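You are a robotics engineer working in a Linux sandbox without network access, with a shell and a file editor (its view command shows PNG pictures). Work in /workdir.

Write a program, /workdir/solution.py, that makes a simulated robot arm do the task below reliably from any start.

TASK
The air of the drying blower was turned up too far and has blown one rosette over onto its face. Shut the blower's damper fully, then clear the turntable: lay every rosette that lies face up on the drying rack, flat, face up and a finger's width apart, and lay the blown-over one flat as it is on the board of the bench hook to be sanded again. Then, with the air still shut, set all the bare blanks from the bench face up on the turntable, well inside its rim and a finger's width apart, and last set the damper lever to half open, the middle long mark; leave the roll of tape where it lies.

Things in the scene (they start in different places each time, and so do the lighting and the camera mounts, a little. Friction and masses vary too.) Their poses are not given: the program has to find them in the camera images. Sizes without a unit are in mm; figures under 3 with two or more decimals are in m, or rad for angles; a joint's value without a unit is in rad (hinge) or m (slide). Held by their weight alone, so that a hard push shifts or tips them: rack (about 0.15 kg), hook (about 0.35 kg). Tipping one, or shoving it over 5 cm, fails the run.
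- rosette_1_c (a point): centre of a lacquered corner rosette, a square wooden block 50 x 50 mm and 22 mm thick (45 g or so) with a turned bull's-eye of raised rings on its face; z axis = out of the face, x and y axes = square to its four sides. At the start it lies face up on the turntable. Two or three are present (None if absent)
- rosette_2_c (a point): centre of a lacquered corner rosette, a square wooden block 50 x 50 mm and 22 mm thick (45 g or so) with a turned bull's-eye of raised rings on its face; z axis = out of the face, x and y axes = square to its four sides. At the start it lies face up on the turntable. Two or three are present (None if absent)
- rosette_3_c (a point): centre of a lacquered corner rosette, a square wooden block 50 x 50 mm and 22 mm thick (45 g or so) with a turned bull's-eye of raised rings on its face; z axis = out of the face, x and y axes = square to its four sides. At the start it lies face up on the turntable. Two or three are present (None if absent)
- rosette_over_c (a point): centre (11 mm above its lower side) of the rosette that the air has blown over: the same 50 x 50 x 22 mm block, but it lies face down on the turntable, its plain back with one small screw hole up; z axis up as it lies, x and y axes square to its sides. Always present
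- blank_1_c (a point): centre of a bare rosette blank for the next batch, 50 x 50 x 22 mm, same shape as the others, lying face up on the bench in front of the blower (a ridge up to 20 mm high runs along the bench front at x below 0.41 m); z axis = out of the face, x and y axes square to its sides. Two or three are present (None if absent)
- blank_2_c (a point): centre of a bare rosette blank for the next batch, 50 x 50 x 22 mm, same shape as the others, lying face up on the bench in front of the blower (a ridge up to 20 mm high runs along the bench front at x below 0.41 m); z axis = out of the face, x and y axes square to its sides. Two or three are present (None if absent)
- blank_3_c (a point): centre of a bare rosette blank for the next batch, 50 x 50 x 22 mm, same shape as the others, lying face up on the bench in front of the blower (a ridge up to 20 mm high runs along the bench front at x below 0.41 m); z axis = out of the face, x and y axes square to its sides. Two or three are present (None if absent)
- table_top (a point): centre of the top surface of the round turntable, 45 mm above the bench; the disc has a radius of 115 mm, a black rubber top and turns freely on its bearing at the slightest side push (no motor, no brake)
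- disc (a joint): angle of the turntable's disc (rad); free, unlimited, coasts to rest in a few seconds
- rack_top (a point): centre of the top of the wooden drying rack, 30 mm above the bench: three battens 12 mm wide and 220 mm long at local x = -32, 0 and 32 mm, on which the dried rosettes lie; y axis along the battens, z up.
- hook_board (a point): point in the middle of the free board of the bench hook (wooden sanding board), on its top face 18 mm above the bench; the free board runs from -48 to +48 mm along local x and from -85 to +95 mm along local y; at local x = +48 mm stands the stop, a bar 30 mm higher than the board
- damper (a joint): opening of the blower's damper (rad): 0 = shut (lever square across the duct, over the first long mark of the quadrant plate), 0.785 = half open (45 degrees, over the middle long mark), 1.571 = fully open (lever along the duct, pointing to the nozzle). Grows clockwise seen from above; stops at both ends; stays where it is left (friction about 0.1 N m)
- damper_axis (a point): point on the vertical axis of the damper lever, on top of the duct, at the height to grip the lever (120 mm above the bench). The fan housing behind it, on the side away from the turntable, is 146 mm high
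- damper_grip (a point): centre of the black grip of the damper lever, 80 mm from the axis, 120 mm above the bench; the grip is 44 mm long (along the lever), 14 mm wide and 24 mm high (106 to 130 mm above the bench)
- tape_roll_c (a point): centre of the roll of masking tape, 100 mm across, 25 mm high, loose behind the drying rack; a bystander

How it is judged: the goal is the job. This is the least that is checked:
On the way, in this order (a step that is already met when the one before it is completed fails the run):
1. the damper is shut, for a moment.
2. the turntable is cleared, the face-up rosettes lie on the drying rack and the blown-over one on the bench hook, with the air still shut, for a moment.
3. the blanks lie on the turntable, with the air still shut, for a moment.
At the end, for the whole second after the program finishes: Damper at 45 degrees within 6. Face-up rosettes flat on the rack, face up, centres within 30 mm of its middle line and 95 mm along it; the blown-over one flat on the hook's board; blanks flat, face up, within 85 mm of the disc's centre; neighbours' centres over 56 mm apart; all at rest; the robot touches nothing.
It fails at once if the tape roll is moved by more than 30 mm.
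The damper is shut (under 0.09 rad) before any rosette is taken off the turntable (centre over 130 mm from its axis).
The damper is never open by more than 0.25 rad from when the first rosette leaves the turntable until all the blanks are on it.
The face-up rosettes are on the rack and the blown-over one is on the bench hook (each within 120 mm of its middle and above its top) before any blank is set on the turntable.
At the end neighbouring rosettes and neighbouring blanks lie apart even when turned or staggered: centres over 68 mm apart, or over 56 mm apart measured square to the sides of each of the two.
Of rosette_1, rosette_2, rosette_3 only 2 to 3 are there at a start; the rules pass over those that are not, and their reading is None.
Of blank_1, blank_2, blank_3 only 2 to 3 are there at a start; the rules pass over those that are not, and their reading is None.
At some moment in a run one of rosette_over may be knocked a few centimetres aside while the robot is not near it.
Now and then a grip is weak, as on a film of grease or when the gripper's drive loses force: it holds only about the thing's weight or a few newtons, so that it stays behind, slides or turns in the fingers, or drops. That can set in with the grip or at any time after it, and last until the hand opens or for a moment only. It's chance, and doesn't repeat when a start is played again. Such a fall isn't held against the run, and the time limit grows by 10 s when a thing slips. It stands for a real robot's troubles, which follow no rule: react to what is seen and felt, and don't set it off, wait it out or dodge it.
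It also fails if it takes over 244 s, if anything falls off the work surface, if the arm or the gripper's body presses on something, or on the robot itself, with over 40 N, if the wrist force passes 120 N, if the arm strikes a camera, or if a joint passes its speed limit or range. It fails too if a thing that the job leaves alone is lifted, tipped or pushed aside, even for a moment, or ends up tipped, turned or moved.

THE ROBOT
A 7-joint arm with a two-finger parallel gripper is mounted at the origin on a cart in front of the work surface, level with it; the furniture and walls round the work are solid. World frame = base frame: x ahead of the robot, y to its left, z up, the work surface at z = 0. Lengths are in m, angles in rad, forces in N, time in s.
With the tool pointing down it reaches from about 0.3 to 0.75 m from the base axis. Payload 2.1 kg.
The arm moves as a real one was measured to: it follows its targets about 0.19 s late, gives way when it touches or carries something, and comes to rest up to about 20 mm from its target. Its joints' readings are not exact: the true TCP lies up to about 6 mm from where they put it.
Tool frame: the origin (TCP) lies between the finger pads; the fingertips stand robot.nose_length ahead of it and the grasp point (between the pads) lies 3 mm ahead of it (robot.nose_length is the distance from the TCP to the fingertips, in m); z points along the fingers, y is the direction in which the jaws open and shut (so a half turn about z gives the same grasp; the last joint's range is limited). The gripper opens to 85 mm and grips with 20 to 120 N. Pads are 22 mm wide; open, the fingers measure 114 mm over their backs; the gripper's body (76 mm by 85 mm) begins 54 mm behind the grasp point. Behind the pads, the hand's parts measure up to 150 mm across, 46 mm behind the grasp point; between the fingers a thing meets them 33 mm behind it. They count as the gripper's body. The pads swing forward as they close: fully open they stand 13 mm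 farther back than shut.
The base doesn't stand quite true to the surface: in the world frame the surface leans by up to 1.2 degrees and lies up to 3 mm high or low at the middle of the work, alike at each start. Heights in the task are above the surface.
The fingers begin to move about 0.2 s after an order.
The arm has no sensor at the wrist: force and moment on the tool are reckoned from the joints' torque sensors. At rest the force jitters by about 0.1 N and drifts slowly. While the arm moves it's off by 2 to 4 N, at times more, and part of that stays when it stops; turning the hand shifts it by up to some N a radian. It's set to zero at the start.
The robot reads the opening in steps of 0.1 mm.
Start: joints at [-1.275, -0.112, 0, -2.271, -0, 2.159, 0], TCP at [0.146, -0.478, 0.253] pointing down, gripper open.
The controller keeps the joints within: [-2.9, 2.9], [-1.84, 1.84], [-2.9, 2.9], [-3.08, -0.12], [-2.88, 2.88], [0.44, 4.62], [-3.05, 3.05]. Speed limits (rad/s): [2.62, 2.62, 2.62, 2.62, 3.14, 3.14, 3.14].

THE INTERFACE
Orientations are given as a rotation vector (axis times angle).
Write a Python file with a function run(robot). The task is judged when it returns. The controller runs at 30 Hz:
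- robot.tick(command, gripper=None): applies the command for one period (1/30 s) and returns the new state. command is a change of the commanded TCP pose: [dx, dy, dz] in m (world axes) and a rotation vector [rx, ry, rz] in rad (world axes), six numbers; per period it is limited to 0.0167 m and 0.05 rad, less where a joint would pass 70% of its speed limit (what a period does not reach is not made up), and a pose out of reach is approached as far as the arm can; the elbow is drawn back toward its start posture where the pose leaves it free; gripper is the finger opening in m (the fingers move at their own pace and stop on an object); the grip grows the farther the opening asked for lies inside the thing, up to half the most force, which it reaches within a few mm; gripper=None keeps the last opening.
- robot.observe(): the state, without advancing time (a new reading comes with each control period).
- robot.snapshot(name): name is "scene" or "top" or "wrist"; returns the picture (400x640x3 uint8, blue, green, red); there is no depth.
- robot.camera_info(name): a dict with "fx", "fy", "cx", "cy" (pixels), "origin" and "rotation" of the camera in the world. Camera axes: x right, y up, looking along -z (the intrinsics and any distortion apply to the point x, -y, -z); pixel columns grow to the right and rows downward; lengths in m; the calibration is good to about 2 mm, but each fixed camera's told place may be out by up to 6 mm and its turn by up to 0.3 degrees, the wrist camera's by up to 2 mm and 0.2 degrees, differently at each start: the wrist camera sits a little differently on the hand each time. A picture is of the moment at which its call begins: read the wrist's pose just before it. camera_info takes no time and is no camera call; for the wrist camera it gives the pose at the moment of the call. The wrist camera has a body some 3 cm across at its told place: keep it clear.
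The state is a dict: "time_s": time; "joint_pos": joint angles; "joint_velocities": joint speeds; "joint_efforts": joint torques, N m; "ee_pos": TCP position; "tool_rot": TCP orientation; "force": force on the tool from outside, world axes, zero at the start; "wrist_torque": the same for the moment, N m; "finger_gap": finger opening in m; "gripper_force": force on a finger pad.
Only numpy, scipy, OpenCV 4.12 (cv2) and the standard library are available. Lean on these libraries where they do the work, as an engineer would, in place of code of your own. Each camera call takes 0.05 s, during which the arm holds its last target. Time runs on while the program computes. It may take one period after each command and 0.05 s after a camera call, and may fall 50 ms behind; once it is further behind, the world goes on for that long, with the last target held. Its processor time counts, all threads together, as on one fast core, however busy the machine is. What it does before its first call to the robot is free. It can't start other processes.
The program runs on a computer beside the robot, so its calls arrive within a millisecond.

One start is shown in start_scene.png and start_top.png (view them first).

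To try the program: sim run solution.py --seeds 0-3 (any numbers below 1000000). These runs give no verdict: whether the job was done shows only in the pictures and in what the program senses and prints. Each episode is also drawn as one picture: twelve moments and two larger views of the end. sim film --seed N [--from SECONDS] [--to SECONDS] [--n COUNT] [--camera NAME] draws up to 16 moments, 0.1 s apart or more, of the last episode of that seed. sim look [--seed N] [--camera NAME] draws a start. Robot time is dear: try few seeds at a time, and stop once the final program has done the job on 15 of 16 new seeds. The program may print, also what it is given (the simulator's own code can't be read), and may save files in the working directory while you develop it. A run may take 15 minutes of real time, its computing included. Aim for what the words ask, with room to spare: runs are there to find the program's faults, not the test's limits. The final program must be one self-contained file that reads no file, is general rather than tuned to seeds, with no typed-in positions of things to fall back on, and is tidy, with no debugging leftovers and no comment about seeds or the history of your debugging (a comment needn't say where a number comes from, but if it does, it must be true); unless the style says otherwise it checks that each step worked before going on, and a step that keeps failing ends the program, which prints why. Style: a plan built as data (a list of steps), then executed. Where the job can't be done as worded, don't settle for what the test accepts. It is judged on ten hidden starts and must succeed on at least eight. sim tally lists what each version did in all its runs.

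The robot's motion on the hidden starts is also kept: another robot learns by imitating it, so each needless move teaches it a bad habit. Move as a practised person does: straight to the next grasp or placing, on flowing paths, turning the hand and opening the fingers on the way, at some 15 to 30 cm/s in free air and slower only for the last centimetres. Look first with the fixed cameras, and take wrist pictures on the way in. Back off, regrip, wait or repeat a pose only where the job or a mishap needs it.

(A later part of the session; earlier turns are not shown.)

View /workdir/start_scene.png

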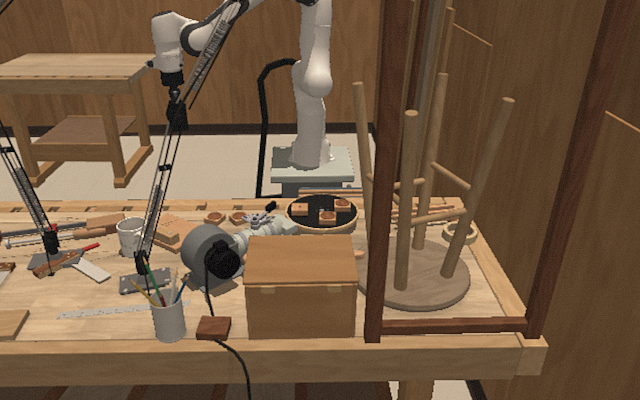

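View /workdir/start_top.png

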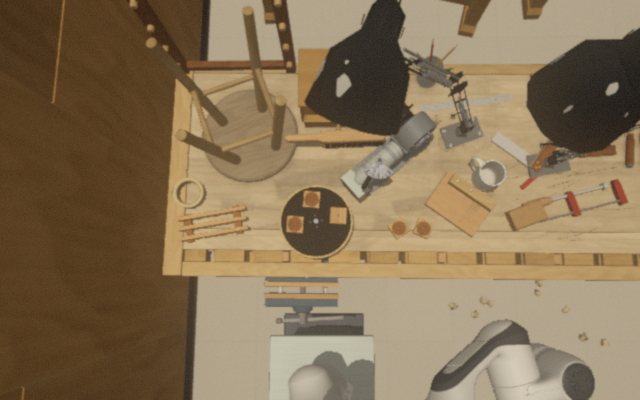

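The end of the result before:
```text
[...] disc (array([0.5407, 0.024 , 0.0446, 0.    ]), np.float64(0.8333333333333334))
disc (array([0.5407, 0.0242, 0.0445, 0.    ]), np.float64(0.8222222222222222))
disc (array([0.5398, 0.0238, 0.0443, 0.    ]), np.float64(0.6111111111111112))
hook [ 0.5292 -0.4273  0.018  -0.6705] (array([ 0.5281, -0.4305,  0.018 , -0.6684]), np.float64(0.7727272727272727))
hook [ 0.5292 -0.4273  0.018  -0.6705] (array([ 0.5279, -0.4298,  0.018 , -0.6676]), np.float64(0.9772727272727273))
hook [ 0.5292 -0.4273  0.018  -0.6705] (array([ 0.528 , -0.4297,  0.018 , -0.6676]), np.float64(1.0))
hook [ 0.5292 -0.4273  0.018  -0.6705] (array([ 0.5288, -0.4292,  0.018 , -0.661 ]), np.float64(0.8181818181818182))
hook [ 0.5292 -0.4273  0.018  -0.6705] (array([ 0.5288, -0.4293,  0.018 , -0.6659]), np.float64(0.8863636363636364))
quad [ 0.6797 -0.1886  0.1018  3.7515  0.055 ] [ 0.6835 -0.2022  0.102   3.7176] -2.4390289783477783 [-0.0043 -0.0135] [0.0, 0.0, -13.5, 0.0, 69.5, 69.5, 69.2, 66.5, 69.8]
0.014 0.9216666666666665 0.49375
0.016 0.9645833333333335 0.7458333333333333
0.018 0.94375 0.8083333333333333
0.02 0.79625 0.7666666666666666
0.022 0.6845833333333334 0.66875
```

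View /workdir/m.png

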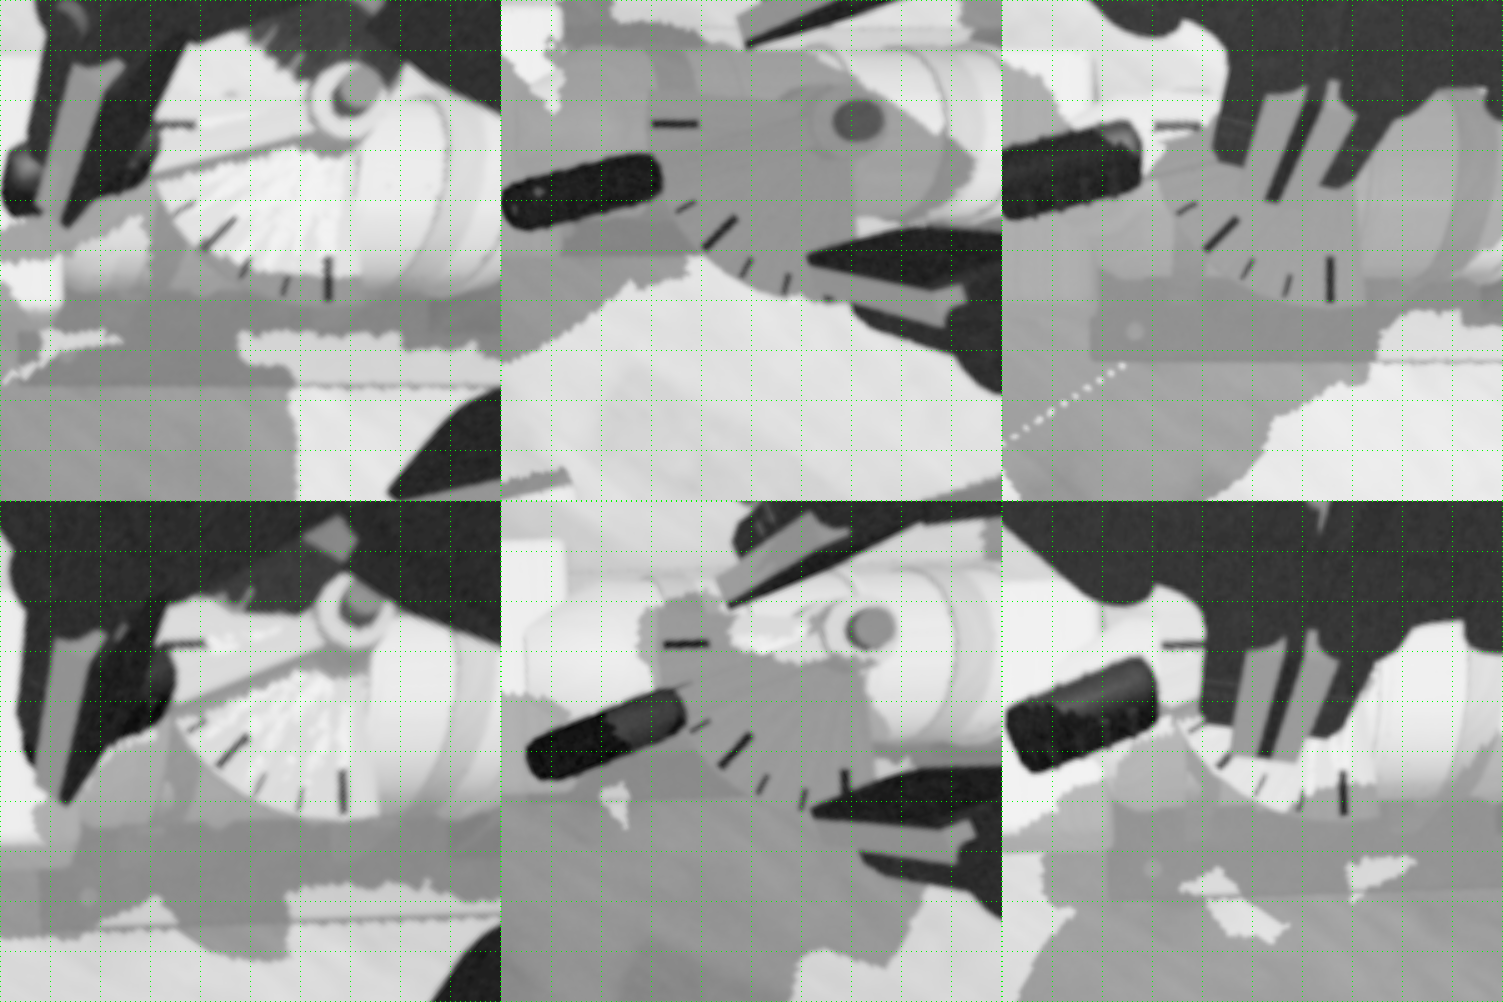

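```bash
cd /workdir; cat > solution.py <<'E'
"""Shut the blower's damper, clear the turntable, load the blanks, set the damper half open.

The top camera gives the layout, from which the plan is built as a list of steps. Wrist pictures
taken on the way in correct each grasp and placing, and one taken on the way out checks it.
Lengths are in m and angles in rad. A pose is (x, y, z, yaw) with z above the bench.
"""
from collections import deque
from dataclasses import dataclass
from typing import Callable, NamedTuple

import cv2
import numpy as np
from scipy import ndimage, optimize
from scipy.spatial.transform import Rotation

cv2.setNumThreads(1)

# The things.
BLOCK_HALF, BLOCK_HIGH, BODY_HIGH, RING_RADIUS = 0.025, 0.022, 0.017, 0.0224
DISC_RADIUS, RUBBER_RADIUS, DISC_TOP = 0.115, 0.107, 0.045
RACK_TOP, HOOK_TOP = 0.030, 0.018
GRIP_RADIUS, GRIP_MIDDLE, QUADRANT_TOP = 0.080, 0.118, 0.101
SHUT, HALF_OPEN = 0.0, np.pi / 4
RIDGE_X, REACH = 0.41, 0.76

# The motion.
PERIOD = 1 / 30
SPEED, TURN_SPEED, ACCELERATION, TOUCH_SPEED = 0.29, 1.2, 1.3, 0.03
HOLD_HEIGHT = 0.025  # TCP above the underside of a block that it grips
HOVER = 0.080  # TCP above its grasp when it takes the last picture
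LEVER_HEIGHT = 0.131  # TCP above the bench when it grips the lever
WIDE, BLOCK_SQUEEZE, BLOCK_RELEASE, LEVER_OPEN, LEVER_SQUEEZE = 0.085, 0.040, 0.070, 0.044, 0.008
TRIES = 4


class Mishap(Exception):
    """Something did not go as planned; the step may be tried again."""


# ---------------------------------------------------------------- geometry

def unit(angle):
    return np.stack([np.cos(angle), np.sin(angle)], -1)


def wrap(angle, period=2 * np.pi):
    return (angle + period / 2) % period - period / 2


def turned(xy, angle):
    c, s = np.cos(angle), np.sin(angle)
    return np.asarray(xy) @ np.array([[c, s], [-s, c]])


def to_world(pose, xy):
    return turned(xy, pose[3]) + pose[:2]


def to_local(pose, xy):
    return turned(np.asarray(xy) - pose[:2], -pose[3])


def distance(a, b):
    return float(np.hypot(a[0] - b[0], a[1] - b[1]))


def bearing(xy):
    return float(np.arctan2(xy[1], xy[0]))


def in_box(xy, x0, x1, y0, y1):
    return (xy[..., 0] > x0) & (xy[..., 0] < x1) & (xy[..., 1] > y0) & (xy[..., 1] < y1)


def grid(centre, half, step):
    """A table of points round a centre: rows run along x, columns along y."""
    nx, ny = np.int32(np.round(np.broadcast_to(half, 2) / step))
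    return np.float32(np.moveaxis(np.mgrid[-nx:nx + 1, -ny:ny + 1], 0, -1) * step + np.asarray(centre)[:2])


def frame(position, rotation_vector):
    matrix = np.eye(4)
    matrix[:3, :3], matrix[:3, 3] = Rotation.from_rotvec(rotation_vector).as_matrix(), position
    return matrix


# ---------------------------------------------------------------- calibration

# The arm's links (a, d, alpha), and two corrections fitted to wrist pictures of the bench:
# the offsets of the joints' readings, and the height and lean of the bench in the base frame.
LINKS = [(0, 0.333, 0), (0, 0, -np.pi / 2), (0, 0.316, np.pi / 2), (0.0825, 0, np.pi / 2),
         (-0.0825, 0.384, -np.pi / 2), (0, 0, np.pi / 2), (0.088, 0, np.pi / 2)]
JOINT_OFFSETS = np.radians([-0.34, -0.18, -0.13, -0.29, 1.42, -0.23, 0.36])
BASE_TO_BENCH = np.linalg.inv(frame((0, 0, -0.0064), (0.0155, -0.0199, 0)))


def wrist_frame(joints):
    matrix = np.eye(4)
    for (a, d, alpha), angle in zip(LINKS, joints):
        c, s, ca, sa = np.cos(angle), np.sin(angle), np.cos(alpha), np.sin(alpha)
        matrix = matrix @ [[c, -s, 0, a], [s * ca, c * ca, -sa, -d * sa], [s * sa, c * sa, ca, d * ca], [0, 0, 0, 1]]
    return matrix


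def hand_correction(joints):
    """Takes a frame on the hand, as the robot tells it, to its true place over the bench."""
    return BASE_TO_BENCH @ wrist_frame(joints + JOINT_OFFSETS) @ np.linalg.inv(wrist_frame(joints))


# ---------------------------------------------------------------- pictures

class View:
    """A calibrated picture. Its colour ratios `warm` and `red` are nearly blind to shadows."""

    LOG = np.log(np.arange(256, dtype=np.float32) + 6)

    def __init__(self, info, image, correction=BASE_TO_BENCH):
        camera = correction @ frame(info["origin"], info["rotation"])
        self.info, self.origin, self.axes = info, camera[:3, 3], camera[:3, :3]
        blue, green, red = cv2.split(cv2.LUT(cv2.GaussianBlur(image, (3, 3), 0.7), self.LOG))
        self.light, self.warm, self.red = green, green - blue, red - green
        self.wood = self.warm + 0.3 * np.clip(green, 3.7, 4.5)  # tells wood from black rubber
        self.clear = np.ones(green.shape, np.float32)

    def mask_hand(self, gap, holding):
        """Mark the part of a wrist picture that the gripper and what it holds fill."""
        inner = 1060 * gap - 8
        side = [(inner, 345), (inner, 236), (inner + 36, 236), (inner + 95, 292), (350, 312), (350, 400)]
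        if holding:
            side[:1] = [(0, 200), (inner + 20, 200)]
        polygon = [(294 + u, v) for u, v in side] + [(294 - u, v) for u, v in side[::-1]]
        cv2.fillPoly(self.clear, [np.int32(polygon)], 0)

    def pixels(self, xy, z):
        xy, axes, origin = np.float32(xy), np.float32(self.axes), np.float32(self.origin)
        x, y, z = xy[..., 0] - origin[0], xy[..., 1] - origin[1], np.float32(z) - origin[2]
        right, up, back = (x * axes[0, k] + y * axes[1, k] + z * axes[2, k] for k in range(3))
        back = np.minimum(back, -1e-3)
        return (np.float32(self.info["cx"] - self.info["fx"] * right / back),
                np.float32(self.info["cy"] + self.info["fy"] * up / back))

    def sample(self, channel, xy, z):
        """The channel's values at a table of world points, and which of them are in clear view."""
        u, v = self.pixels(xy, z)
        return (cv2.remap(channel, u, v, cv2.INTER_LINEAR, borderMode=cv2.BORDER_REPLICATE),
                cv2.remap(self.clear, u, v, cv2.INTER_NEAREST) > 0)

    def along_ray(self, xy, z, new_z):
        """Where the line of sight through (xy, z) passes the height new_z."""
        return self.origin[:2] + (xy - self.origin[:2]) * (self.origin[2] - new_z) / (self.origin[2] - z)


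def round_kernel(size):
    return cv2.getStructuringElement(cv2.MORPH_ELLIPSE, (size, size))


def contrast(inside, around):
    """Weights that give the mean over a region less the mean over what surrounds it."""
    around = around & ~inside
    return inside / inside.sum() - around / around.sum()


def match(plan, points, pattern, size, angles):
    """Best score, place and angle of a pattern of weights (a function of local xy) in a plan view."""
    local = grid((0, 0), size, points[1, 0, 0] - points[0, 0, 0])
    best = (-np.inf, None, None)
    for angle in angles:
        weights = np.float32(pattern(turned(local, -angle)))
        scores = cv2.filter2D(np.float32(plan), -1, weights, borderType=cv2.BORDER_CONSTANT)
        _, score, _, (column, row) = cv2.minMaxLoc(scores)
        if score > best[0]:
            best = (score, np.float64(points[row, column]), angle)
    return best


def line_edge(start, end, count):
    """Samples (x, y, nx, ny) of an edge that has the outside on its right."""
    along = np.subtract(end, start)
    xy = start + along * np.linspace(0.1, 0.9, count)[:, None]
    return np.c_[xy, np.tile(along[::-1] * (1, -1) / np.hypot(*along), (count, 1))]


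def circle_edge(radius, count):
    outward = unit(np.linspace(0, 2 * np.pi, count, endpoint=False))
    return np.c_[outward * radius, outward]


def box_edge(x0, x1, y0, y1, counts):
    corners = [(x0, y0), (x1, y0), (x1, y1), (x0, y1), (x0, y0)]
    return np.vstack([line_edge(corners[k], corners[k + 1], counts[k]) for k in range(4)])


def outline(view, edge, pose, depth):
    """A top edge as the camera sees it: where a side faces the camera, its foot is the outline."""
    xy, normal = to_world(pose, edge[:, :2]), turned(edge[:, 2:], pose[3])
    facing = np.sum((view.origin[:2] - xy) * normal, 1) > 0
    return xy, pose[2] - depth * facing, normal


def fit_edge(view, channel, edge, pose, reaches, free, depth=0.0):
    """Move a pose's `free` coordinates until its edge lies where the channel drops outward.

    Returns the pose and the share of the edge that was found there.
    """
    pose, free = np.array(pose, float), list(free)
    pixel = np.linalg.norm(view.origin - pose[:3]) / view.info["fx"]
    for reach in reaches:
        xy, z, normal = outline(view, edge, pose, depth)
        count = np.ceil(2 * reach / pixel) + 3
        steps = np.arange(-count, count + 1) * pixel / 2
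        values, clear = view.sample(channel, xy[:, None] + steps[:, None] * normal[:, None], z[:, None])
        drop = values[:, :-4] - values[:, 4:]
        peak = drop[:, 1:-1].argmax(1) + 1
        before, top, after = (drop[np.arange(len(xy)), peak + k] for k in (-1, 0, 1))
        between = np.clip((after - before) / np.maximum(4 * top - 2 * before - 2 * after, 1e-6), -0.5, 0.5)
        usable = clear.all(1) & (top > 0.03)
        if usable.sum() < 8:
            return pose, 0.0
        lever, ray = xy - pose[:2], (xy - view.origin[:2]) / (view.origin[2] - z)[:, None]
        slope = np.c_[normal, np.sum(ray * normal, 1), lever[:, 0] * normal[:, 1] - lever[:, 1] * normal[:, 0]]
        slope, offset = slope[usable][:, free], (steps[peak + 2] + between * pixel / 2)[usable]
        weight = np.ones(len(offset))
        for scale in np.geomspace(max(reach, pixel), 0.6 * pixel, 6):
            change = np.linalg.lstsq(slope * weight[:, None], offset * weight, rcond=1e-3)[0]
            miss = offset - slope @ change
            weight = 1 / np.sqrt(1 + (miss / scale) ** 2)
        pose[free] += change
    return pose, np.sum(np.abs(miss) < max(0.8 * pixel, 0.001)) / len(edge)


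# ---------------------------------------------------------------- finding the fixtures

XY, XYZ, XY_YAW, YAW = (0, 1), (0, 1, 2), (0, 1, 3), (3,)
DISC_EDGE = circle_edge(RUBBER_RADIUS, 90)
RING_EDGE = circle_edge(RING_RADIUS, 48)
BLOCK_EDGE = box_edge(-BLOCK_HALF, BLOCK_HALF, -BLOCK_HALF, BLOCK_HALF, (12, 12, 12, 12))
RACK_EDGE = np.vstack([box_edge(x - 0.006, x + 0.006, -0.11, 0.11, (4, 16, 4, 16)) for x in (-0.032, 0, 0.032)])
HOOK_EDGE = box_edge(-0.048, 0.048, -0.085, 0.095, (12, 0, 12, 20))
BENCH = ((0.60, 0.0), (0.26, 0.68))  # centre and half size of the area searched


def fit_disc(view, pose):
    return fit_edge(view, -view.wood, DISC_EDGE, pose, (0.014, 0.006, 0.003), XY)


def fit_rack(view, pose):
    return fit_edge(view, view.warm, RACK_EDGE, pose, (0.010, 0.005, 0.003), XY_YAW, 0.008)


def fit_hook(view, pose):
    return fit_edge(view, view.warm, HOOK_EDGE, pose, (0.012, 0.006, 0.003), XY_YAW, HOOK_TOP)


def bench_plan(view, z, step, reach=REACH):
    """How much warmer in colour than the bare bench each place within reach is, from -1 to 1."""
    points = grid(*BENCH, step)
    warm, _ = view.sample(view.warm, points, z)
    within = (points[..., 0] > RIDGE_X) & (np.linalg.norm(points, axis=-1) < reach)
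    return np.clip((warm - np.median(warm[within])) / 0.13, -1, 1) * within, points


def sure_of(name, pose, found):
    if found < 0.4:
        raise Mishap(f"the top camera does not show the {name}")
    return pose


def find_disc(view):
    def rim(xy):
        radius = np.linalg.norm(xy, axis=-1)
        return -contrast((radius > 0.092) & (radius < 0.105), (radius > 0.109) & (radius < 0.123))

    points = grid(*BENCH, 0.004)
    light, _ = view.sample(view.light, points, DISC_TOP)
    _, xy, _ = match(light - light.mean(), points, rim, 0.125, [0.0])
    return sure_of("turntable", *fit_disc(view, (*xy, DISC_TOP, 0)))


def find_rack(view):
    def battens(xy):
        across = np.abs(np.abs(np.abs(xy[..., 0]) - 0.016) - 0.016)
        return contrast((across < 0.006) & in_box(xy, -0.04, 0.04, -0.11, 0.11), in_box(xy, -0.038, 0.038, -0.125, 0.125))

    _, xy, yaw = match(*bench_plan(view, RACK_TOP, 0.004), battens, 0.13, np.radians(np.arange(-88, 90, 4)))
    return sure_of("rack", *fit_rack(view, (*xy, RACK_TOP, yaw)))


def find_hook(view):
    def board(xy):
        return contrast(in_box(xy, -0.048, 0.08, -0.085, 0.095), in_box(xy, -0.068, 0.1, -0.105, 0.115))

    plan, points = bench_plan(view, HOOK_TOP, 0.006, REACH + 0.1)
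    _, xy, yaw = match(np.maximum(plan, 0), points, board, 0.16, np.radians(np.arange(-90, 90, 6)))
    return sure_of("bench hook", *fit_hook(view, (*xy, HOOK_TOP, yaw)))


def find_quadrant(view, disc):
    """The quadrant's rough pose (on the lever's axis, x toward 'shut'), from the grey blower."""
    def blower(xy):
        return -contrast(in_box(xy, -0.044, 0.056, -0.1205, 0.13), in_box(xy, -0.064, 0.076, -0.1405, 0.13))

    plan, points = bench_plan(view, 0.04, 0.004, REACH + 0.15)
    plan = np.minimum(plan, 0) * (np.linalg.norm(points - disc[:2], axis=-1) > DISC_RADIUS)
    _, xy, _ = match(plan, points, blower, 0.165, np.radians(np.arange(0, 360, 12)))
    aimed = bearing(disc[:2] - xy) + np.pi / 2
    score, xy, yaw = match(plan, points, blower, 0.165, aimed + np.radians(np.arange(-30, 31, 2)))
    return sure_of("blower", np.array([*xy, QUADRANT_TOP, yaw]), score)


def fit_quadrant(view, pose, rough):
    """The quadrant's pose from its black marks in a wrist picture, or None."""
    marks = np.vstack([np.arange(0.0415 if k % 3 == 0 else 0.0475, 0.053, 0.002)[:, None] * unit(-k * np.pi / 12)
                       for k in range(7)])
    middle = marks.mean(0)
    thin_and_dark = np.minimum(cv2.morphologyEx(view.light, cv2.MORPH_BLACKHAT, np.ones((7, 7))), 1)
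    best = np.array([*to_world(pose, middle), pose[3]])
    for half, step, turn, blur in [(0.018, 0.001, 0.08, 1.2), (0.002, 0.0004, 0.03, 0.7)][0 if rough else 0:]:
        channel = cv2.GaussianBlur(thin_and_dark, (0, 0), blur) * view.clear
        places, yaws = grid(best, half, step).reshape(-1, 1, 2), best[2] + np.linspace(-turn, turn, 5)
        scores = np.array([view.sample(channel, places + np.float32(turned(marks - middle, yaw)), pose[2])[0].mean(1)
                           for yaw in yaws])
        which, where = np.unravel_index(scores.argmax(), scores.shape)
        best = np.array([*places[where, 0], yaws[which]])
    print("quadrant", scores.max())
    return np.array([*(best[:2] - turned(middle, best[2])), pose[2], best[2]]) if scores.max() > 0.3 else None


def lever_angle(view, quadrant):
    """The damper's opening, from where the black grip lies about the axis, or None."""
    angles = np.radians(np.arange(-25, 116, 0.5))
    points = quadrant[:2] + np.linspace(0.072, 0.092, 9)[:, None, None] * unit(quadrant[3] - angles)
    light, clear = view.sample(view.light, points, GRIP_MIDDLE)
    light = np.where(clear.mean(0) > 0.7, np.ma.median(np.ma.array(light, mask=~clear), 0).filled(9), 9)
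    darkest = ndimage.maximum_filter1d(light, 9).argmin()
    runs, _ = ndimage.label(light < light[darkest] + 0.75)
    run = angles[runs == runs[darkest]]
    return run.mean() if np.radians(6) < np.ptp(run) < np.radians(26) else None


# ---------------------------------------------------------------- finding the blocks

@dataclass(eq=False)
class Block:
    pose: np.ndarray  # of the middle of its underside
    face_up: bool
    seen: bool = True  # in the latest picture


def block_yaw(view, xy, top, on_rubber):
    """The yaw of the square whose top face is centred on (xy, top), and how much of it shows."""
    channel = view.wood if on_rubber else view.warm
    yaws = np.radians(np.arange(0, 90, 3))
    edges = [outline(view, BLOCK_EDGE, np.array([*xy, top, yaw]), BODY_HIGH) for yaw in yaws]
    points, heights, normals = (np.array(part) for part in zip(*edges))

    def step_across(values, z):
        (inner, _), (outer, clear) = (view.sample(values, points + k * normals, z) for k in (-0.002, 0.002))
        return (inner - outer) * clear

    colour = np.clip(step_across(channel, heights), -0.1, 0.3 if on_rubber else 0.1)
    shading = np.minimum(np.abs(step_across(view.light, top)), 0.15)
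    yaw = yaws[np.sum(colour + 0.3 * shading, 1).argmax()]
    fitted, found = fit_edge(view, channel, BLOCK_EDGE, (*xy, top, yaw), (0.002,), YAW, BODY_HIGH)
    return fitted[3] if found > 0.5 else yaw


def spots(strength, least, points):
    labels, count = ndimage.label(strength > least)
    return [points[labels == label].mean(0) for label in range(1, count + 1)]


def find_face_up(view, centre, half, support):
    """Blocks that show their red-brown bull's-eye. support(xy) is the height that a thing lies at."""
    points, z = grid(centre, half, 0.003), support(centre) + BODY_HIGH
    red, clear = view.sample(view.red, points, z)
    broad = cv2.morphologyEx(cv2.blur(red, (2, 2)) * clear, cv2.MORPH_OPEN, round_kernel(9))
    lumps = cv2.morphologyEx(broad, cv2.MORPH_TOPHAT, round_kernel(23))
    blocks = []
    for spot in spots(lumps, np.maximum(0.09, 0.75 * cv2.dilate(lumps, round_kernel(11))), points):
        base = support(view.along_ray(spot, z, DISC_TOP + BODY_HIGH))
        top = base + BODY_HIGH
        ring, found = fit_edge(view, view.red, RING_EDGE, (*view.along_ray(spot, z, top), top, 0), (0.006, 0.003), XY)
        disc, _ = view.sample(view.red, ring[:2] + np.array([[[0.75]], [[1.25]]]) * RING_EDGE[:, :2], top)
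        if found > 0.55 and np.percentile(disc[0] - disc[1], 25) > 0.07:
            yaw = block_yaw(view, ring[:2], top, base == DISC_TOP)
            blocks.append(Block(np.array([*ring[:2], base, yaw]), True))
    return blocks


def find_face_down(view, centre, half, support):
    """Blocks that show the screw hole in their back, a black dot on wood, in a wrist picture."""
    points, z = grid(centre, half, 0.001), support(centre) + BLOCK_HIGH
    (light, clear), (warm, _) = (view.sample(channel, points, z) for channel in (view.light, view.warm))
    dark, grey = (cv2.morphologyEx(cv2.blur(plan, (3, 3)), cv2.MORPH_BLACKHAT, np.ones((9, 9))) for plan in (light, warm))
    blocks = []
    for spot in spots(np.minimum(dark / 0.6, grey / 0.15) * clear, 1, points):
        base = support(view.along_ray(spot, z, DISC_TOP + BLOCK_HIGH))
        xy = view.along_ray(spot, z, base + BLOCK_HIGH)
        around = xy + np.array([0.006, 0.012, 0.020])[:, None, None] * RING_EDGE[:, 2:]
        wood, visible = view.sample(view.warm, around, base + BLOCK_HIGH)
        hole, _ = view.sample(view.warm, xy[None, None], base + BLOCK_HIGH)
        if visible.mean() > 0.7 and np.percentile(wood[visible], 5) > max(hole.item() + 0.12, np.median(wood) - 0.12):
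            yaw = block_yaw(view, xy, base + BLOCK_HIGH, base == DISC_TOP)
            blocks.append(Block(np.array([*xy, base, yaw]), False))
    return blocks


def find_blown_over(view, disc, others):
    """The plain block on the turntable in the top picture, which is too coarse to show the hole."""
    points = grid(disc, DISC_RADIUS, 0.002)
    light, _ = view.sample(view.light, points, DISC_TOP + BLOCK_HIGH)
    on_disc = np.linalg.norm(points - disc[:2], axis=-1) < RUBBER_RADIUS
    rubber = np.median(light[on_disc])
    broad = cv2.morphologyEx(light, cv2.MORPH_OPEN, round_kernel(13))
    for block in others:
        on_disc &= np.linalg.norm(points - block.pose[:2], axis=-1) > 0.036
    labels, _ = ndimage.label((broad > rubber + 0.5) & on_disc)
    areas = np.bincount(labels.ravel(), minlength=2)[1:] * 0.002 ** 2
    xy = sure_of("blown-over rosette", labels == areas.argmax() + 1, areas.max() / (2 * BLOCK_HALF) ** 2)
    xy = points[xy].mean(0)
    return Block(np.array([*xy, DISC_TOP, block_yaw(view, xy, DISC_TOP + BLOCK_HIGH, True)]), False)


# ---------------------------------------------------------------- the scene

class Solid(NamedTuple):
    """An upright obstacle: a box about `centre` in the frame `pose`, grown by `radius`."""
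    pose: np.ndarray
    centre: tuple
    half: tuple
    top: float
    radius: float = 0.0

    def gap(self, xy):
        outside = np.abs(to_local(self.pose, xy) - self.centre) - self.half
        return np.linalg.norm(np.maximum(outside, 0), axis=-1) + np.minimum(outside.max(-1), 0) - self.radius


class Scene:
    """Where everything is, kept up to date from the pictures."""

    def __init__(self, view):
        self.disc, self.rack, self.hook = find_disc(view), find_rack(view), find_hook(view)
        self.quadrant = find_quadrant(view, self.disc)
        self.opening = lever_angle(view, self.quadrant)
        if self.opening is None:
            raise Mishap("the top camera does not show the damper's grip")
        face_up = find_face_up(view, *BENCH, self.support)
        self.rosettes = [block for block in face_up if block.pose[2] == DISC_TOP]
        self.blanks = [block for block in face_up if block.pose[2] == 0]
        if not (2 <= len(self.rosettes) <= 3 and 2 <= len(self.blanks) <= 3):
            raise Mishap(f"{len(self.rosettes)} face-up rosettes and {len(self.blanks)} blanks are seen")
        self.blown_over = find_blown_over(view, self.disc, self.rosettes)
        self.blocks = [*self.rosettes, self.blown_over, *self.blanks]
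        self.aligned = False

    def support(self, xy):
        """The height of what a block centred here would lie on."""
        if distance(xy, self.disc) < DISC_RADIUS:
            return DISC_TOP
        if in_box(to_local(self.rack, xy[:2]), -0.04, 0.04, -0.11, 0.11):
            return RACK_TOP
        return HOOK_TOP if in_box(to_local(self.hook, xy[:2]), -0.048, 0.08, -0.085, 0.095) else 0.0

    def solids(self, but=None):
        lever = self.quadrant - (0, 0, 0, self.opening)
        return [Solid(np.zeros(4), (RIDGE_X - 0.05, 0), (0.05, 1), 0.020),
                Solid(self.disc, (0, 0), (0, 0), DISC_TOP, DISC_RADIUS),
                Solid(self.rack, (0, 0), (0.045, 0.11), RACK_TOP),
                Solid(self.hook, (0.016, 0.005), (0.064, 0.09), HOOK_TOP),
                Solid(self.hook, (0.064, 0.005), (0.016, 0.09), HOOK_TOP + 0.03),
                Solid(self.quadrant, (0, 0), (0.05, 0.125), 0.085),  # duct and nozzle
                Solid(self.quadrant, (0, 0.16), (0.06, 0.08), 0.146),  # fan housing
                Solid(self.quadrant, (0, 0), (0, 0), QUADRANT_TOP, 0.055),
                Solid(lever, (0.045, 0), (0.057, 0.01), 0.130),
                *(Solid(block.pose, (0, 0), (BLOCK_HALF, BLOCK_HALF), block.pose[2] + BLOCK_HIGH)
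                  for block in self.blocks if block is not but)]

    def update_fixtures(self, view):
        """Refine what a wrist picture shows well; the first fix also shifts the top camera's layout."""
        if distance(view.origin, self.disc) < 0.25:
            disc, found = fit_disc(view, self.disc)
            if found > 0.5:
                if not self.aligned:
                    for pose in (self.rack, self.hook, *(block.pose for block in self.blocks)):
                        pose[:2] += disc[:2] - self.disc[:2]
                self.disc[:], self.aligned = disc, True
        for pose, fit in ((self.rack, fit_rack), (self.hook, fit_hook)):
            if distance(view.origin, pose) < 0.22:
                fitted, found = fit(view, pose)
                if found > 0.55:
                    pose[:] = fitted

    def update_blocks(self, view, centre, half, held=None):
        """Pair the blocks seen round a centre with the known ones, nearest to nearest."""
        known = [block for block in self.blocks if block is not held]
        found = find_face_up(view, centre, half, self.support)
        if self.blown_over is not held and distance(self.blown_over.pose, centre) < half + 0.05:
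            found += find_face_down(view, centre, half, self.support)
        for block in known:
            block.seen = False
        cost = np.array([[distance(new.pose, old.pose) + (new.face_up != old.face_up) for old in known] for new in found])
        for new, old in zip(*optimize.linear_sum_assignment(np.minimum(cost, 0.2).reshape(len(found), len(known)))):
            if cost[new, old] < 0.2:
                known[old].pose, known[old].seen = found[new].pose, True

    def update_damper(self, view):
        quadrant = fit_quadrant(view, self.quadrant, True)
        opening = None if quadrant is None else lever_angle(view, quadrant)
        if opening is not None:
            self.quadrant, self.opening = quadrant, opening
        return opening is not None

    def lever_grasp(self, opening):
        """The hand's pose on the lever's grip, its camera looking in toward the quadrant."""
        along = self.quadrant[3] - opening
        return np.array([*(self.quadrant[:2] + GRIP_RADIUS * unit(along)), LEVER_HEIGHT, wrap(along + np.pi)])

    def room_for_hand(self, block, yaw, gap):
        """The least distance from the hand, open about a block, to any other thing."""
        parts = [(0.011, gap / 2, gap / 2 + 0.015, 0.004), (0.016, gap / 2, gap / 2 + 0.022, 0.038),
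                 (0.020, 0.03, 0.075, 0.055)]  # half width, inner and outer reach, height of the underside
        solids, room = self.solids(but=block), np.inf
        for width, inner, outer, height in parts:
            corners = [(x, side * y) for x in (-width, 0, width) for y in (inner, outer) for side in (-1, 1)]
            points = block.pose[:2] + turned(corners, yaw)
            room = min([room] + [solid.gap(points).min() for solid in solids if solid.top > block.pose[2] + height])
        return room

    def block_grasp(self, block, yaw_now, yaw_next):
        """The hand's pose and opening for a block: room for the fingers first, then the least turning."""
        def cost(choice):
            yaw, gap = choice
            turning = abs(yaw - yaw_now) + (0 if yaw_next is None else abs(yaw_next - yaw))
            return turning - 400 * min(self.room_for_hand(block, yaw, gap), 0.010) - 60 * gap

        ahead = bearing(block.pose)
        yaws = ahead + wrap(block.pose[3] - ahead, np.pi / 2) + np.pi / 2 * np.array([-1, 0, 1])
        yaw, gap = min(((yaw, gap) for yaw in yaws for gap in (0.076, 0.066)), key=cost)
        return np.array([*block.pose[:2], block.pose[2] + HOLD_HEIGHT, yaw]), gap

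    def heights_needed(self, path, but):
        """The lowest safe height of the TCP at each point of a level path."""
        needed = np.zeros(len(path))
        for solid in self.solids(but):
            above = np.interp(solid.gap(path), (0.055, 0.075, 0.10, 0.11), (0.05, 0.02, 0.0, -1))
            needed = np.maximum(needed, solid.top + above)
        return needed


# ---------------------------------------------------------------- places to lay blocks

class Place(NamedTuple):
    """pose(scene, block) is where to lay a block (yaw NaN if any will do); holds(...) checks it."""
    name: str
    pose: Callable
    holds: Callable


def neighbours(scene, block):
    return [other for other in scene.blocks if other is not block and other.pose[2] == block.pose[2]]


def rack_place(along):
    """Square to the rack and bridging two battens, gripped across them."""
    def pose(scene, _):
        xy = to_world(scene.rack, (-0.014, along))
        return np.array([*xy, RACK_TOP, bearing(xy) + wrap(scene.rack[3] + np.pi / 2 - bearing(xy), np.pi)])

    def holds(scene, block):
        return in_box(to_local(scene.rack, block.pose[:2]), -0.026, 0.0, along - 0.008, along + 0.008)

    return Place("the rack", pose, holds)


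def hook_place():
    def pose(scene, _):
        return np.array([*to_world(scene.hook, (0, 0.005)), HOOK_TOP, scene.hook[3]])

    def holds(scene, block):
        return in_box(to_local(scene.hook, block.pose[:2]), -0.02, 0.02, -0.05, 0.06)

    return Place("the bench hook", pose, holds)


def disc_place(count):
    """On a ring about the hub, evenly spaced from the blanks there now, however the disc has turned."""
    def pose(scene, block):
        spots_ = scene.disc[:2] + 0.056 * unit(np.radians(np.arange(0, 360, 3)))
        there = [other.pose[:2] for other in scene.blanks if other is not block and other.pose[2] == DISC_TOP]
        spacing = 2 * 0.056 * np.sin(np.pi / count)
        room = np.min([np.full(len(spots_), spacing), *(np.linalg.norm(spots_ - xy, axis=1) for xy in there)], 0)
        from_blower = np.linalg.norm(spots_ - scene.quadrant[:2], axis=1)
        return np.array([*spots_[np.argmax(room + 0.05 * from_blower)], DISC_TOP, np.nan])

    def holds(scene, block):
        return (distance(block.pose, scene.disc) < 0.072
                and all(distance(block.pose, other.pose) > 0.078 for other in neighbours(scene, block)))

    return Place("the turntable", pose, holds)


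# ---------------------------------------------------------------- moving the arm

class Stroke(NamedTuple):
    """A smooth displacement, shift(s) for s from 0 to 1. Strokes overlap and add up."""
    shift: Callable
    start: float
    duration: float

    def at(self, time):
        s = min(max((time - self.start) / self.duration, 0.0), 1.0)
        return self.shift(s * s * (3 - 2 * s))


def stroke_time(length, turn=0.0):
    return max(1.5 * length / SPEED, np.sqrt(6 * length / ACCELERATION),
               1.5 * abs(turn) / TURN_SPEED, np.sqrt(abs(turn)), 0.2)


class Arm:
    """Keeps the hand pointing down and leads it along the sum of its strokes."""

    def __init__(self, robot):
        self.robot = robot
        self.read(robot.observe())
        self.sent = frame(self.state["ee_pos"], self.state["tool_rot"])
        self.base, self.strokes, self.clock = self.pose.copy(), [], 0.0
        self.past = deque([self.base.copy()] * 8, maxlen=8)  # the targets that the arm is catching up with
        self.forces = deque([0.0] * 12, maxlen=12)
        self.trim, self.trimming = np.zeros(4), True
        self.opening, self.holding = WIDE, False

    def read(self, state):
        self.state, self.gap = state, state["finger_gap"]
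        self.correction = hand_correction(state["joint_pos"])
        hand = self.correction @ frame(state["ee_pos"], state["tool_rot"])
        self.pose = np.array([*hand[:3, 3], bearing(hand[:2, 0])])

    def target(self, time):
        return self.base + sum(stroke.at(time) for stroke in self.strokes)

    @property
    def goal(self):
        return self.target(np.inf)

    @property
    def time_left(self):
        return max([0.0] + [stroke.start + stroke.duration - self.clock for stroke in self.strokes])

    def follow(self, shift, duration, delay=0.0):
        self.strokes.append(Stroke(shift, self.clock + delay, duration))

    def cross(self, pose, least=0.0):
        """Start a level stroke to the pose's place and yaw; returns how long it takes."""
        change = (pose - self.goal) * (1, 1, 0, 1)
        duration = max(stroke_time(np.hypot(*change[:2]), change[3]), least)
        self.follow(lambda s: s * change, duration)
        return duration

    def climb(self, z, delay=0.0, least=0.0):
        """Start a stroke up or down to a height; returns how long it takes."""
        change = np.array([0, 0, z - self.goal[2], 0])
        duration = max(stroke_time(abs(change[2])), least)
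        self.follow(lambda s: s * change, duration, delay)
        return duration

    def halt(self, z=None):
        self.base, self.strokes = self.target(self.clock), []
        if z is not None:
            self.base[2] = z

    def tick(self):
        self.clock += PERIOD
        target = self.target(self.clock)
        self.base = self.base + sum(s.at(np.inf) for s in self.strokes if s.start + s.duration <= self.clock)
        self.strokes = [s for s in self.strokes if s.start + s.duration > self.clock]
        self.past.append(target)
        if self.trimming:  # near standstill, take out what sag and friction leave
            speed = np.linalg.norm((target - self.past[0]) * (1, 1, 1, 0.1)) / (7 * PERIOD)
            error = self.past[0] - self.pose
            self.trim += PERIOD * (3.0 / (1 + (speed / 0.03) ** 2) * error - 8 * speed * self.trim)
            self.trim = np.clip(self.trim, -np.array([0.012, 0.012, 0.012, 0.1]), (0.012, 0.012, 0.012, 0.1))
        x, y, z, yaw = target + self.trim
        wanted = np.linalg.solve(self.correction, frame((x, y, z), (*(np.pi * unit(yaw / 2)), 0)))
        move = wanted[:3, 3] - self.sent[:3, 3]
        turn = Rotation.from_matrix(wanted[:3, :3] @ self.sent[:3, :3].T).as_rotvec()
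        move, turn = (step * min(1, limit / max(np.linalg.norm(step), 1e-9)) for step, limit in ((move, 0.015), (turn, 0.048)))
        self.sent[:3, 3] += move
        self.sent[:3, :3] = Rotation.from_rotvec(turn).as_matrix() @ self.sent[:3, :3]
        self.read(self.robot.tick(np.r_[move, turn], self.opening))
        self.forces.append(self.state["force"][2])
        if self.holding and self.gap < 0.045:
            raise Mishap("the block slipped from the fingers")

    def run(self, until=lambda: False, limit=None):
        """Move on until the condition is met (True) or the strokes are over and a time has passed."""
        end = self.clock + (self.time_left + 0.8 if limit is None else limit)
        while not until():
            if self.clock >= end:
                return False
            self.tick()
        return True

    def within(self, length, turn=np.inf):
        return distance(self.pose, self.goal) < length and abs(self.pose[3] - self.goal[3]) < turn

    def pressing(self, force):
        """Whether the upward force on the hand has just risen by this much."""
        return self.forces[-1] - np.median(self.forces) > force

    def picture(self, name):
        self.read(self.robot.observe())
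        info, image = self.robot.camera_info(name), self.robot.snapshot(name)
        if name != "wrist":
            return View(info, image)
        view = View(info, image, self.correction)
        view.mask_hand(self.gap, self.holding)
        return view


# ---------------------------------------------------------------- the steps

class Worker:
    """Carries out the steps. Each ends with the hand rising, so that the next flows on from it."""

    def __init__(self, arm, scene):
        self.arm, self.scene = arm, scene

    def set_off(self, goal, carried=None):
        """Start toward a pose: up over what lies between, across, and down again once past it."""
        arm = self.arm
        shares = np.linspace(0, 1, 30)
        path = arm.goal[:2] + (goal[:2] - arm.goal[:2]) * (shares ** 2 * (3 - 2 * shares))[:, None]
        needed = self.scene.heights_needed(path, carried)
        start, height = arm.target(arm.clock)[2], max(needed.max(), goal[2])
        if height > arm.goal[2]:
            arm.climb(height)
        clear = min(start + max(0.025, 0.35 * (height - start)), max(needed[:12].max(), start)) - 0.001
        arm.run(lambda: arm.past[-1][2] > clear)
        duration = arm.cross(goal)
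        past_it = duration * np.max(shares[needed > goal[2]], initial=0.2)
        arm.climb(goal[2], past_it, duration - past_it)

    def steer(self, goal):
        """Bend the move under way toward a corrected pose."""
        self.arm.cross(goal, self.arm.time_left)

    def look(self, centre, half=0.13, held=None):
        view = self.arm.picture("wrist")
        self.scene.update_fixtures(view)
        self.scene.update_blocks(view, centre, half, held)

    def lower(self, z):
        """Come down about a thing with open fingers, and stop short if they land on something."""
        arm = self.arm
        arm.climb(z, least=0.75)
        arm.run(lambda: arm.pressing(7) or (arm.time_left == 0 and abs(arm.pose[2] - z) < 0.003 and arm.within(0.003)))
        if arm.pose[2] > z + 0.007:
            raise Mishap("the fingers landed on something")

    def grip(self, opening, width):
        arm = self.arm
        arm.opening, arm.trimming = opening, False
        arm.run(lambda: arm.state["gripper_force"] > 15 and arm.gap < width + 0.004, limit=1.0)
        arm.trimming = True
        if abs(arm.gap - width) > 0.005:
            raise Mishap(f"the fingers closed to {1000 * arm.gap:.0f} mm, not {1000 * width:.0f} mm")

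    def let_go(self, opening, rise):
        """Open the fingers and start upward as soon as they are free."""
        arm = self.arm
        free = min(arm.gap + 0.004, opening - 0.002)
        arm.opening, arm.holding, arm.trimming = max(opening, arm.opening), False, False
        arm.run(lambda: arm.gap > free, limit=1.0)
        arm.trimming = True
        arm.climb(arm.pose[2] + rise)

    def back_off(self):
        """After a mishap: stop, let go and rise clear."""
        arm = self.arm
        arm.halt()
        self.let_go(max(arm.gap, BLOCK_RELEASE), max(0.19 - arm.pose[2], 0.02))

    # The damper.

    def set_damper(self, wanted):
        arm, scene = self.arm, self.scene
        above = np.array([0, 0, 0.07, 0])
        arm.opening = WIDE
        self.set_off(scene.lever_grasp(scene.opening) + above)
        for near in (0.05, 0.015, 0.004):
            arm.run(lambda: arm.within(near))
            if scene.update_damper(arm.picture("wrist")):
                break
        else:
            raise Mishap("the wrist camera does not show the damper's marks and grip")
        grasp = scene.lever_grasp(scene.opening)
        self.steer(grasp)
        arm.opening = LEVER_OPEN
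        arm.run(lambda: arm.within(0.015, 0.15))
        self.lower(grasp[2])
        self.grip(LEVER_SQUEEZE, 0.014)

        start, end = scene.opening, wanted if wanted > SHUT else np.radians(-2.5)  # shut leans on the stop
        arm.follow(lambda s: scene.lever_grasp(start + s * (end - start)) - grasp,
                   stroke_time(2 * GRIP_RADIUS * abs(end - start), end - start))
        arm.run(lambda: arm.time_left == 0)
        arm.trimming = wanted > SHUT
        arm.run(lambda: arm.within(0.0012 if wanted > SHUT else 0.004), limit=0.8)
        arm.halt()
        scene.opening = wanted
        self.let_go(WIDE, above[2])
        for risen in (0.035, 0.064):
            arm.run(lambda: arm.pose[2] > grasp[2] + risen)
            if scene.update_damper(arm.picture("wrist")):
                break
        else:
            raise Mishap("the wrist camera does not show how the damper stands")
        print("damper", np.degrees(scene.opening))
        if abs(scene.opening - wanted) > np.radians(3.5):
            raise Mishap(f"the damper stands at {np.degrees(scene.opening):.0f} degrees")

    # The blocks.

    def move_block(self, block, place):
        self.pick(block, place)
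        try:
            self.put(block, place)
        except Mishap:
            block.pose = np.array([*self.arm.pose[:2], self.scene.support(self.arm.pose), self.arm.pose[3]])
            raise
        self.check(block, place)

    def pick(self, block, place):
        arm, scene = self.arm, self.scene
        yaw_next = place.pose(scene, block)[3]
        yaw_next = None if np.isnan(yaw_next) else yaw_next
        grasp, gap = scene.block_grasp(block, arm.goal[3], yaw_next)
        self.set_off(grasp + (0, 0, HOVER, 0))
        arm.opening = gap
        for near in (0.11, 0.025, 0.006, 0.004, 0.003, 0.003):
            arm.run(lambda: arm.within(near, 8 * near + 0.05))
            before = block.pose
            self.look(block.pose)
            if block.seen:
                grasp, arm.opening = scene.block_grasp(block, arm.goal[3], None)
                self.steer(grasp)
                if near < 0.05 and distance(before, block.pose) < 0.005:
                    break
        else:
            raise Mishap("the block does not lie still" if block.seen else "the block is not where it was")
        arm.run(lambda: arm.within(0.015, 0.15))
        self.lower(grasp[2])
        self.grip(BLOCK_SQUEEZE, 2 * BLOCK_HALF)
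        arm.holding = True

    def put(self, block, place):
        arm, scene = self.arm, self.scene

        def aim():
            pose = place.pose(scene, block) + (0, 0, HOLD_HEIGHT, 0)
            return np.where(np.isnan(pose), arm.goal, pose)

        self.set_off(aim() + (0, 0, 0.055, 0), block)
        arm.run(lambda: arm.within(0.08))
        self.look(aim(), held=block)
        goal = aim()
        self.steer(goal)
        arm.run(lambda: arm.within(0.025, 0.25))
        duration = arm.climb(goal[2] + 0.008, least=0.6)
        sink = np.array([0, 0, -0.018, 0])
        arm.follow(lambda s: s * sink, 1.5 * 0.018 / TOUCH_SPEED, 0.6 * duration)
        touched = arm.run(lambda: arm.pressing(3 if arm.pose[2] < goal[2] + 0.008 else 6))
        print("touch", touched, np.round(1000 * (arm.pose - goal), 1))
        arm.halt(arm.pose[2])
        block.pose = np.array([*arm.pose[:2], goal[2] - HOLD_HEIGHT, arm.pose[3]])
        self.let_go(BLOCK_RELEASE, HOVER)

    def check(self, block, place):
        arm = self.arm
        for risen in (0.04, 0.075):
            arm.run(lambda: arm.pose[2] > block.pose[2] + HOLD_HEIGHT + risen)
            self.look(block.pose)
            if block.seen:
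                break
        if not (block.seen and place.holds(self.scene, block)):
            raise Mishap(f"the block does not lie right on {place.name}")

    def finish(self):
        self.arm.run(lambda: self.arm.time_left == 0)


# ---------------------------------------------------------------- the plan

class Step(NamedTuple):
    name: str
    action: Callable
    arguments: tuple = ()


def make_plan(scene):
    rosettes = sorted(scene.rosettes, key=lambda block: distance(block.pose, scene.rack))
    blanks = sorted(scene.blanks, key=lambda block: distance(block.pose, scene.hook))
    slots = sorted(0.076 * (np.arange(len(rosettes)) - (len(rosettes) - 1) / 2),
                   key=lambda along: -distance(to_world(scene.rack, (0, along)), scene.disc))
    return [Step("shut the damper", Worker.set_damper, (SHUT,)),
            *(Step(f"lay rosette {number} on the rack", Worker.move_block, (block, rack_place(along)))
              for number, (block, along) in enumerate(zip(rosettes, slots), 1)),
            Step("lay the blown-over rosette on the bench hook", Worker.move_block, (scene.blown_over, hook_place())),
            *(Step(f"set blank {number} on the turntable", Worker.move_block, (block, disc_place(len(blanks))))
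              for number, block in enumerate(blanks, 1)),
            Step("set the damper half open", Worker.set_damper, (HALF_OPEN,)),
            Step("come to rest", Worker.finish)]


def survey(arm):
    for _ in range(TRIES):
        try:
            return Scene(arm.picture("top"))
        except Mishap as mishap:
            print(f"survey: {mishap}")
    return None


def carry_out(worker, step):
    for _ in range(TRIES):
        try:
            step.action(worker, *step.arguments)
            print(f"{worker.arm.state['time_s']:5.1f} s  done: {step.name}")
            return True
        except Mishap as mishap:
            print(f"{worker.arm.state['time_s']:5.1f} s  {step.name}: {mishap}")
            worker.back_off()
    return False


def run(robot):
    arm = Arm(robot)
    scene = survey(arm)
    if scene is None:
        print("Stopped: the layout could not be made out.")
        return
    worker = Worker(arm, scene)
    for step in make_plan(scene):
        if not carry_out(worker, step):
            worker.finish()
            print(f"Stopped: could not {step.name} in {TRIES} tries.")
            return
E
cat > tail.py <<'E'

_run=run
def run(robot):
    import pickle,time,traceback
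    log=[];shots=[];ref={}
    class P:
        nose_length=robot.nose_length
        def observe(s): return robot.observe()
        def camera_info(s,n): return robot.camera_info(n)
        def snapshot(s,n):
            st=robot.observe();ci=robot.camera_info(n);im=robot.snapshot(n);shots.append((n,st,ci,im,ref['a'].holding));return im
        def tick(s,c,g=None):
            a=ref['a']
            if 'HOOK' in globals(): g=HOOK(a,g)
            st=robot.tick(c,g);log.append((a.past[-1],a.pose,a.trim.copy(),st,g));return st
    i0=Arm.__init__
    def init(self,r): ref['a']=self; i0(self,r)
    Arm.__init__=init
    s0=Scene.__init__
    def sinit(self,v): ref['s']=self; s0(self,v)
    Scene.__init__=sinit
    try: _run(P())
    except Exception: print(traceback.format_exc())
    Arm.__init__=i0; Scene.__init__=s0
    sc=ref['s']
    try:
        f=lambda a:np.round(1000*np.asarray(a)).astype(int).tolist()
        print('rack',[f(to_local(sc.rack,b.pose[:2])) for b in sc.rosettes],'hook',f(to_local(sc.hook,sc.blown_over.pose[:2])),'disc',[f(to_local(sc.disc,b.pose[:2])) for b in sc.blanks],'damper',round(np.degrees(sc.opening),1))
    except Exception: pass
    P().snapshot('top')
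    fn=f'd/run_{time.time():.2f}.pkl'; pickle.dump((log,shots),open(fn,'wb')); print(fn)
E
cat > t1.py <<'E'
from u import *
import time
from solution import *
import solution as S
def draw(im,v,edge,pose,depth=0,col=(0,255,0),k=1,off=(0,0)):
    xy,z,n=outline(v,edge,pose,depth); u,w=v.pixels(xy,z)
    for a,b in zip(u,w): cv2.circle(im,(int((a+.5-off[0])*k),int((b+.5-off[1])*k)),1,col,-1)
def WV(x):
    v=View(x[2],x[3],hand_correction(x[1]['joint_pos'])); v.mask_hand(x[1]['finger_gap'],len(x)>4 and x[4]); return v
def show(big,v,sc,blocks,**kw):
    draw(big,v,DISC_EDGE[::3],sc.disc,**kw);draw(big,v,RACK_EDGE[::2],sc.rack,**kw);draw(big,v,HOOK_EDGE,sc.hook,**kw)
    e=unit(-sc.opening)
    draw(big,v,np.vstack([circle_edge(.002,4),line_edge((0,0),(.06,0),8),line_edge((0,0),(0,-.06),8)]),sc.quadrant,col=(0,0,255),**kw)
    draw(big,v,line_edge(.06*e,.1*e,5),sc.quadrant+(0,0,.029,0),col=(0,255,255),**kw)
    for b in blocks: draw(big,v,BLOCK_EDGE[::2],b.pose+(0,0,.017 if b.face_up else .022,0),col=(255,0,0) if b.face_up else (0,0,255),**kw)
if __name__=='__main__':
  ci=pickle.load(open(sorted(glob.glob('d/start*'))[0],'rb'))['top'][0]
  o=[]; so=S.sure_of
  def sure(n,p,f): print(n[:5],round(f,2),end=' '); return so(n,p,f)
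  S.sure_of=sure
  for f in sorted(glob.glob('tops/*')):
    im=cv2.imread(f); t=time.process_time(); v=View(ci,im); print(f[5:-4],end=' ')
    big=cv2.resize(im[130:270,160:520],None,fx=2.5,fy=2.5,interpolation=cv2.INTER_CUBIC); kw=dict(k=2.5,off=(160,130))
    try:
        sc=Scene(v); show(big,v,sc,sc.blocks,**kw); print(len(sc.rosettes),len(sc.blanks),round(np.degrees(sc.opening)),round(np.degrees(sc.quadrant[3])),round(np.degrees(sc.rack[3])),round(np.degrees(sc.hook[3])),round(time.process_time()-t,2))
    except Mishap as m: print(m)
    o.append(big)
  for k in range(4): cv2.imwrite(f'm{k}.png',np.vstack([np.hstack(o[i:i+2]) for i in range(k*10,k*10+10,2)]))
E
python3 t1.py
cat > t6.py <<'E'
from t1 import *
import sys
for k,f in enumerate(sorted(glob.glob('d/survey*'))):
    log,sh=pickle.load(open(f,'rb')); sc=Scene(View(sh[0][2],sh[0][3])); o=[]
    for i,x in enumerate([x for x in sh if x[0]=='wrist']):
        t=time.process_time(); v=WV(x); sc.update_fixtures(v); t1=time.process_time(); sc.update_blocks(v,x[1]['ee_pos'],.13); t2=time.process_time()
        if 9<=i<=17: print(sc.update_damper(v),np.degrees(sc.opening),sc.quadrant,end=' ')
        print(i,np.round([t1-t,t2-t1,time.process_time()-t2],3),[int(b.seen) for b in sc.blocks])
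        im=x[3].copy(); im[v.clear==0]+=np.uint8([40,0,0]); show(im,v,sc,[b for b in sc.blocks if b.seen]); o.append(im)
    o=[o[i] for i in (2,4,5,8,11,14,19,21,23,24,26,29)]
    cv2.imwrite(f'w{k}.png',np.vstack([np.hstack(o[i:i+3]) for i in range(0,12,3)]))
E
python3 t6.py
```

```text
00 turnt 0.34 the top camera does not show the turntable
01 turnt 0.11 the top camera does not show the turntable
02 turnt 0.0 the top camera does not show the turntable
03 turnt 0.04 the top camera does not show the turntable
04 turnt 0.29 the top camera does not show the turntable
05 turnt 0.0 the top camera does not show the turntable
06 turnt 0.36 the top camera does not show the turntable
07 turnt 0.38 the top camera does not show the turntable
08 turnt 0.34 the top camera does not show the turntable
09 turnt 0.41 rack 0.65 bench 0.93 blowe 0.88 0 face-up rosettes and 4 blanks are seen
10 turnt 0.37 the top camera does not show the turntable
11 turnt 0.26 the top camera does not show the turntable
12 turnt 0.0 the top camera does not show the turntable
13 turnt 0.21 the top camera does not show the turntable
14 turnt 0.11 the top camera does not show the turntable
15 turnt 0.24 the top camera does not show the turntable
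16 turnt 0.41 rack 0.69 bench 0.91 blowe 0.86 1 face-up rosettes and 4 blanks are seen
17 turnt 0.47 rack 0.76 bench 1.0 blowe 0.81 the top camera does not show the damper's grip
18 turnt 0.37 the top camera does not show the turntable
19 turnt 0.38 the top camera does not show the turntable
20 turnt 0.04 the top camera does not show the turntable
21 turnt 0.4 rack 0.18 the top camera does not show the rack
22 turnt 0.39 the top camera does not show the turntable
23 turnt 0.0 the top camera does not show the turntable
24 turnt 0.41 rack 0.63 bench 1.0 blowe 0.85 2 face-up rosettes and 4 blanks are seen
25 turnt 0.32 the top camera does not show the turntable
26 turnt 0.0 the top camera does not show the turntable
27 turnt 0.42 rack 0.68 bench 0.61 blowe 0.87 0 face-up rosettes and 2 blanks are seen
28 turnt 0.01 the top camera does not show the turntable
29 turnt 0.0 the top camera does not show the turntable
30 turnt 0.38 the top camera does not show the turntable
31 turnt 0.39 the top camera does not show the turntable
32 turnt 0.21 the top camera does not show the turntable
33 turnt 0.36 the top camera does not show the turntable
34 turnt 0.1 the top camera does not show the turntable
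35 turnt 0.03 the top camera does not show the turntable
36 turnt 0.39 the top camera does not show the turntable
37 turnt 0.34 the top camera does not show the turntable
38 turnt 0.47 rack 0.24 the top camera does not show the rack
39 turnt 0.0 the top camera does not show the turntable
Traceback (most recent call last):
  File "/workdir/t6.py", line 4, in <module>
    log,sh=pickle.load(open(f,'rb')); sc=Scene(View(sh[0][2],sh[0][3])); o=[]
                                         ~~~~~^^^^^^^^^^^^^^^^^^^^^^^^^
  File "/workdir/solution.py", line 443, in __init__
    self.disc, self.rack, self.hook = find_disc(view), find_rack(view), find_hook(view)
                                      ~~~~~~~~~^^^^^^
  File "/workdir/solution.py", line 276, in find_disc
    return sure_of("turntable", *fit_disc(view, (*xy, DISC_TOP, 0)))
  File "/workdir/solution.py", line 264, in sure_of
    raise Mishap(f"the top camera does not show the {name}")
solution.Mishap: the top camera does not show the turntable
```

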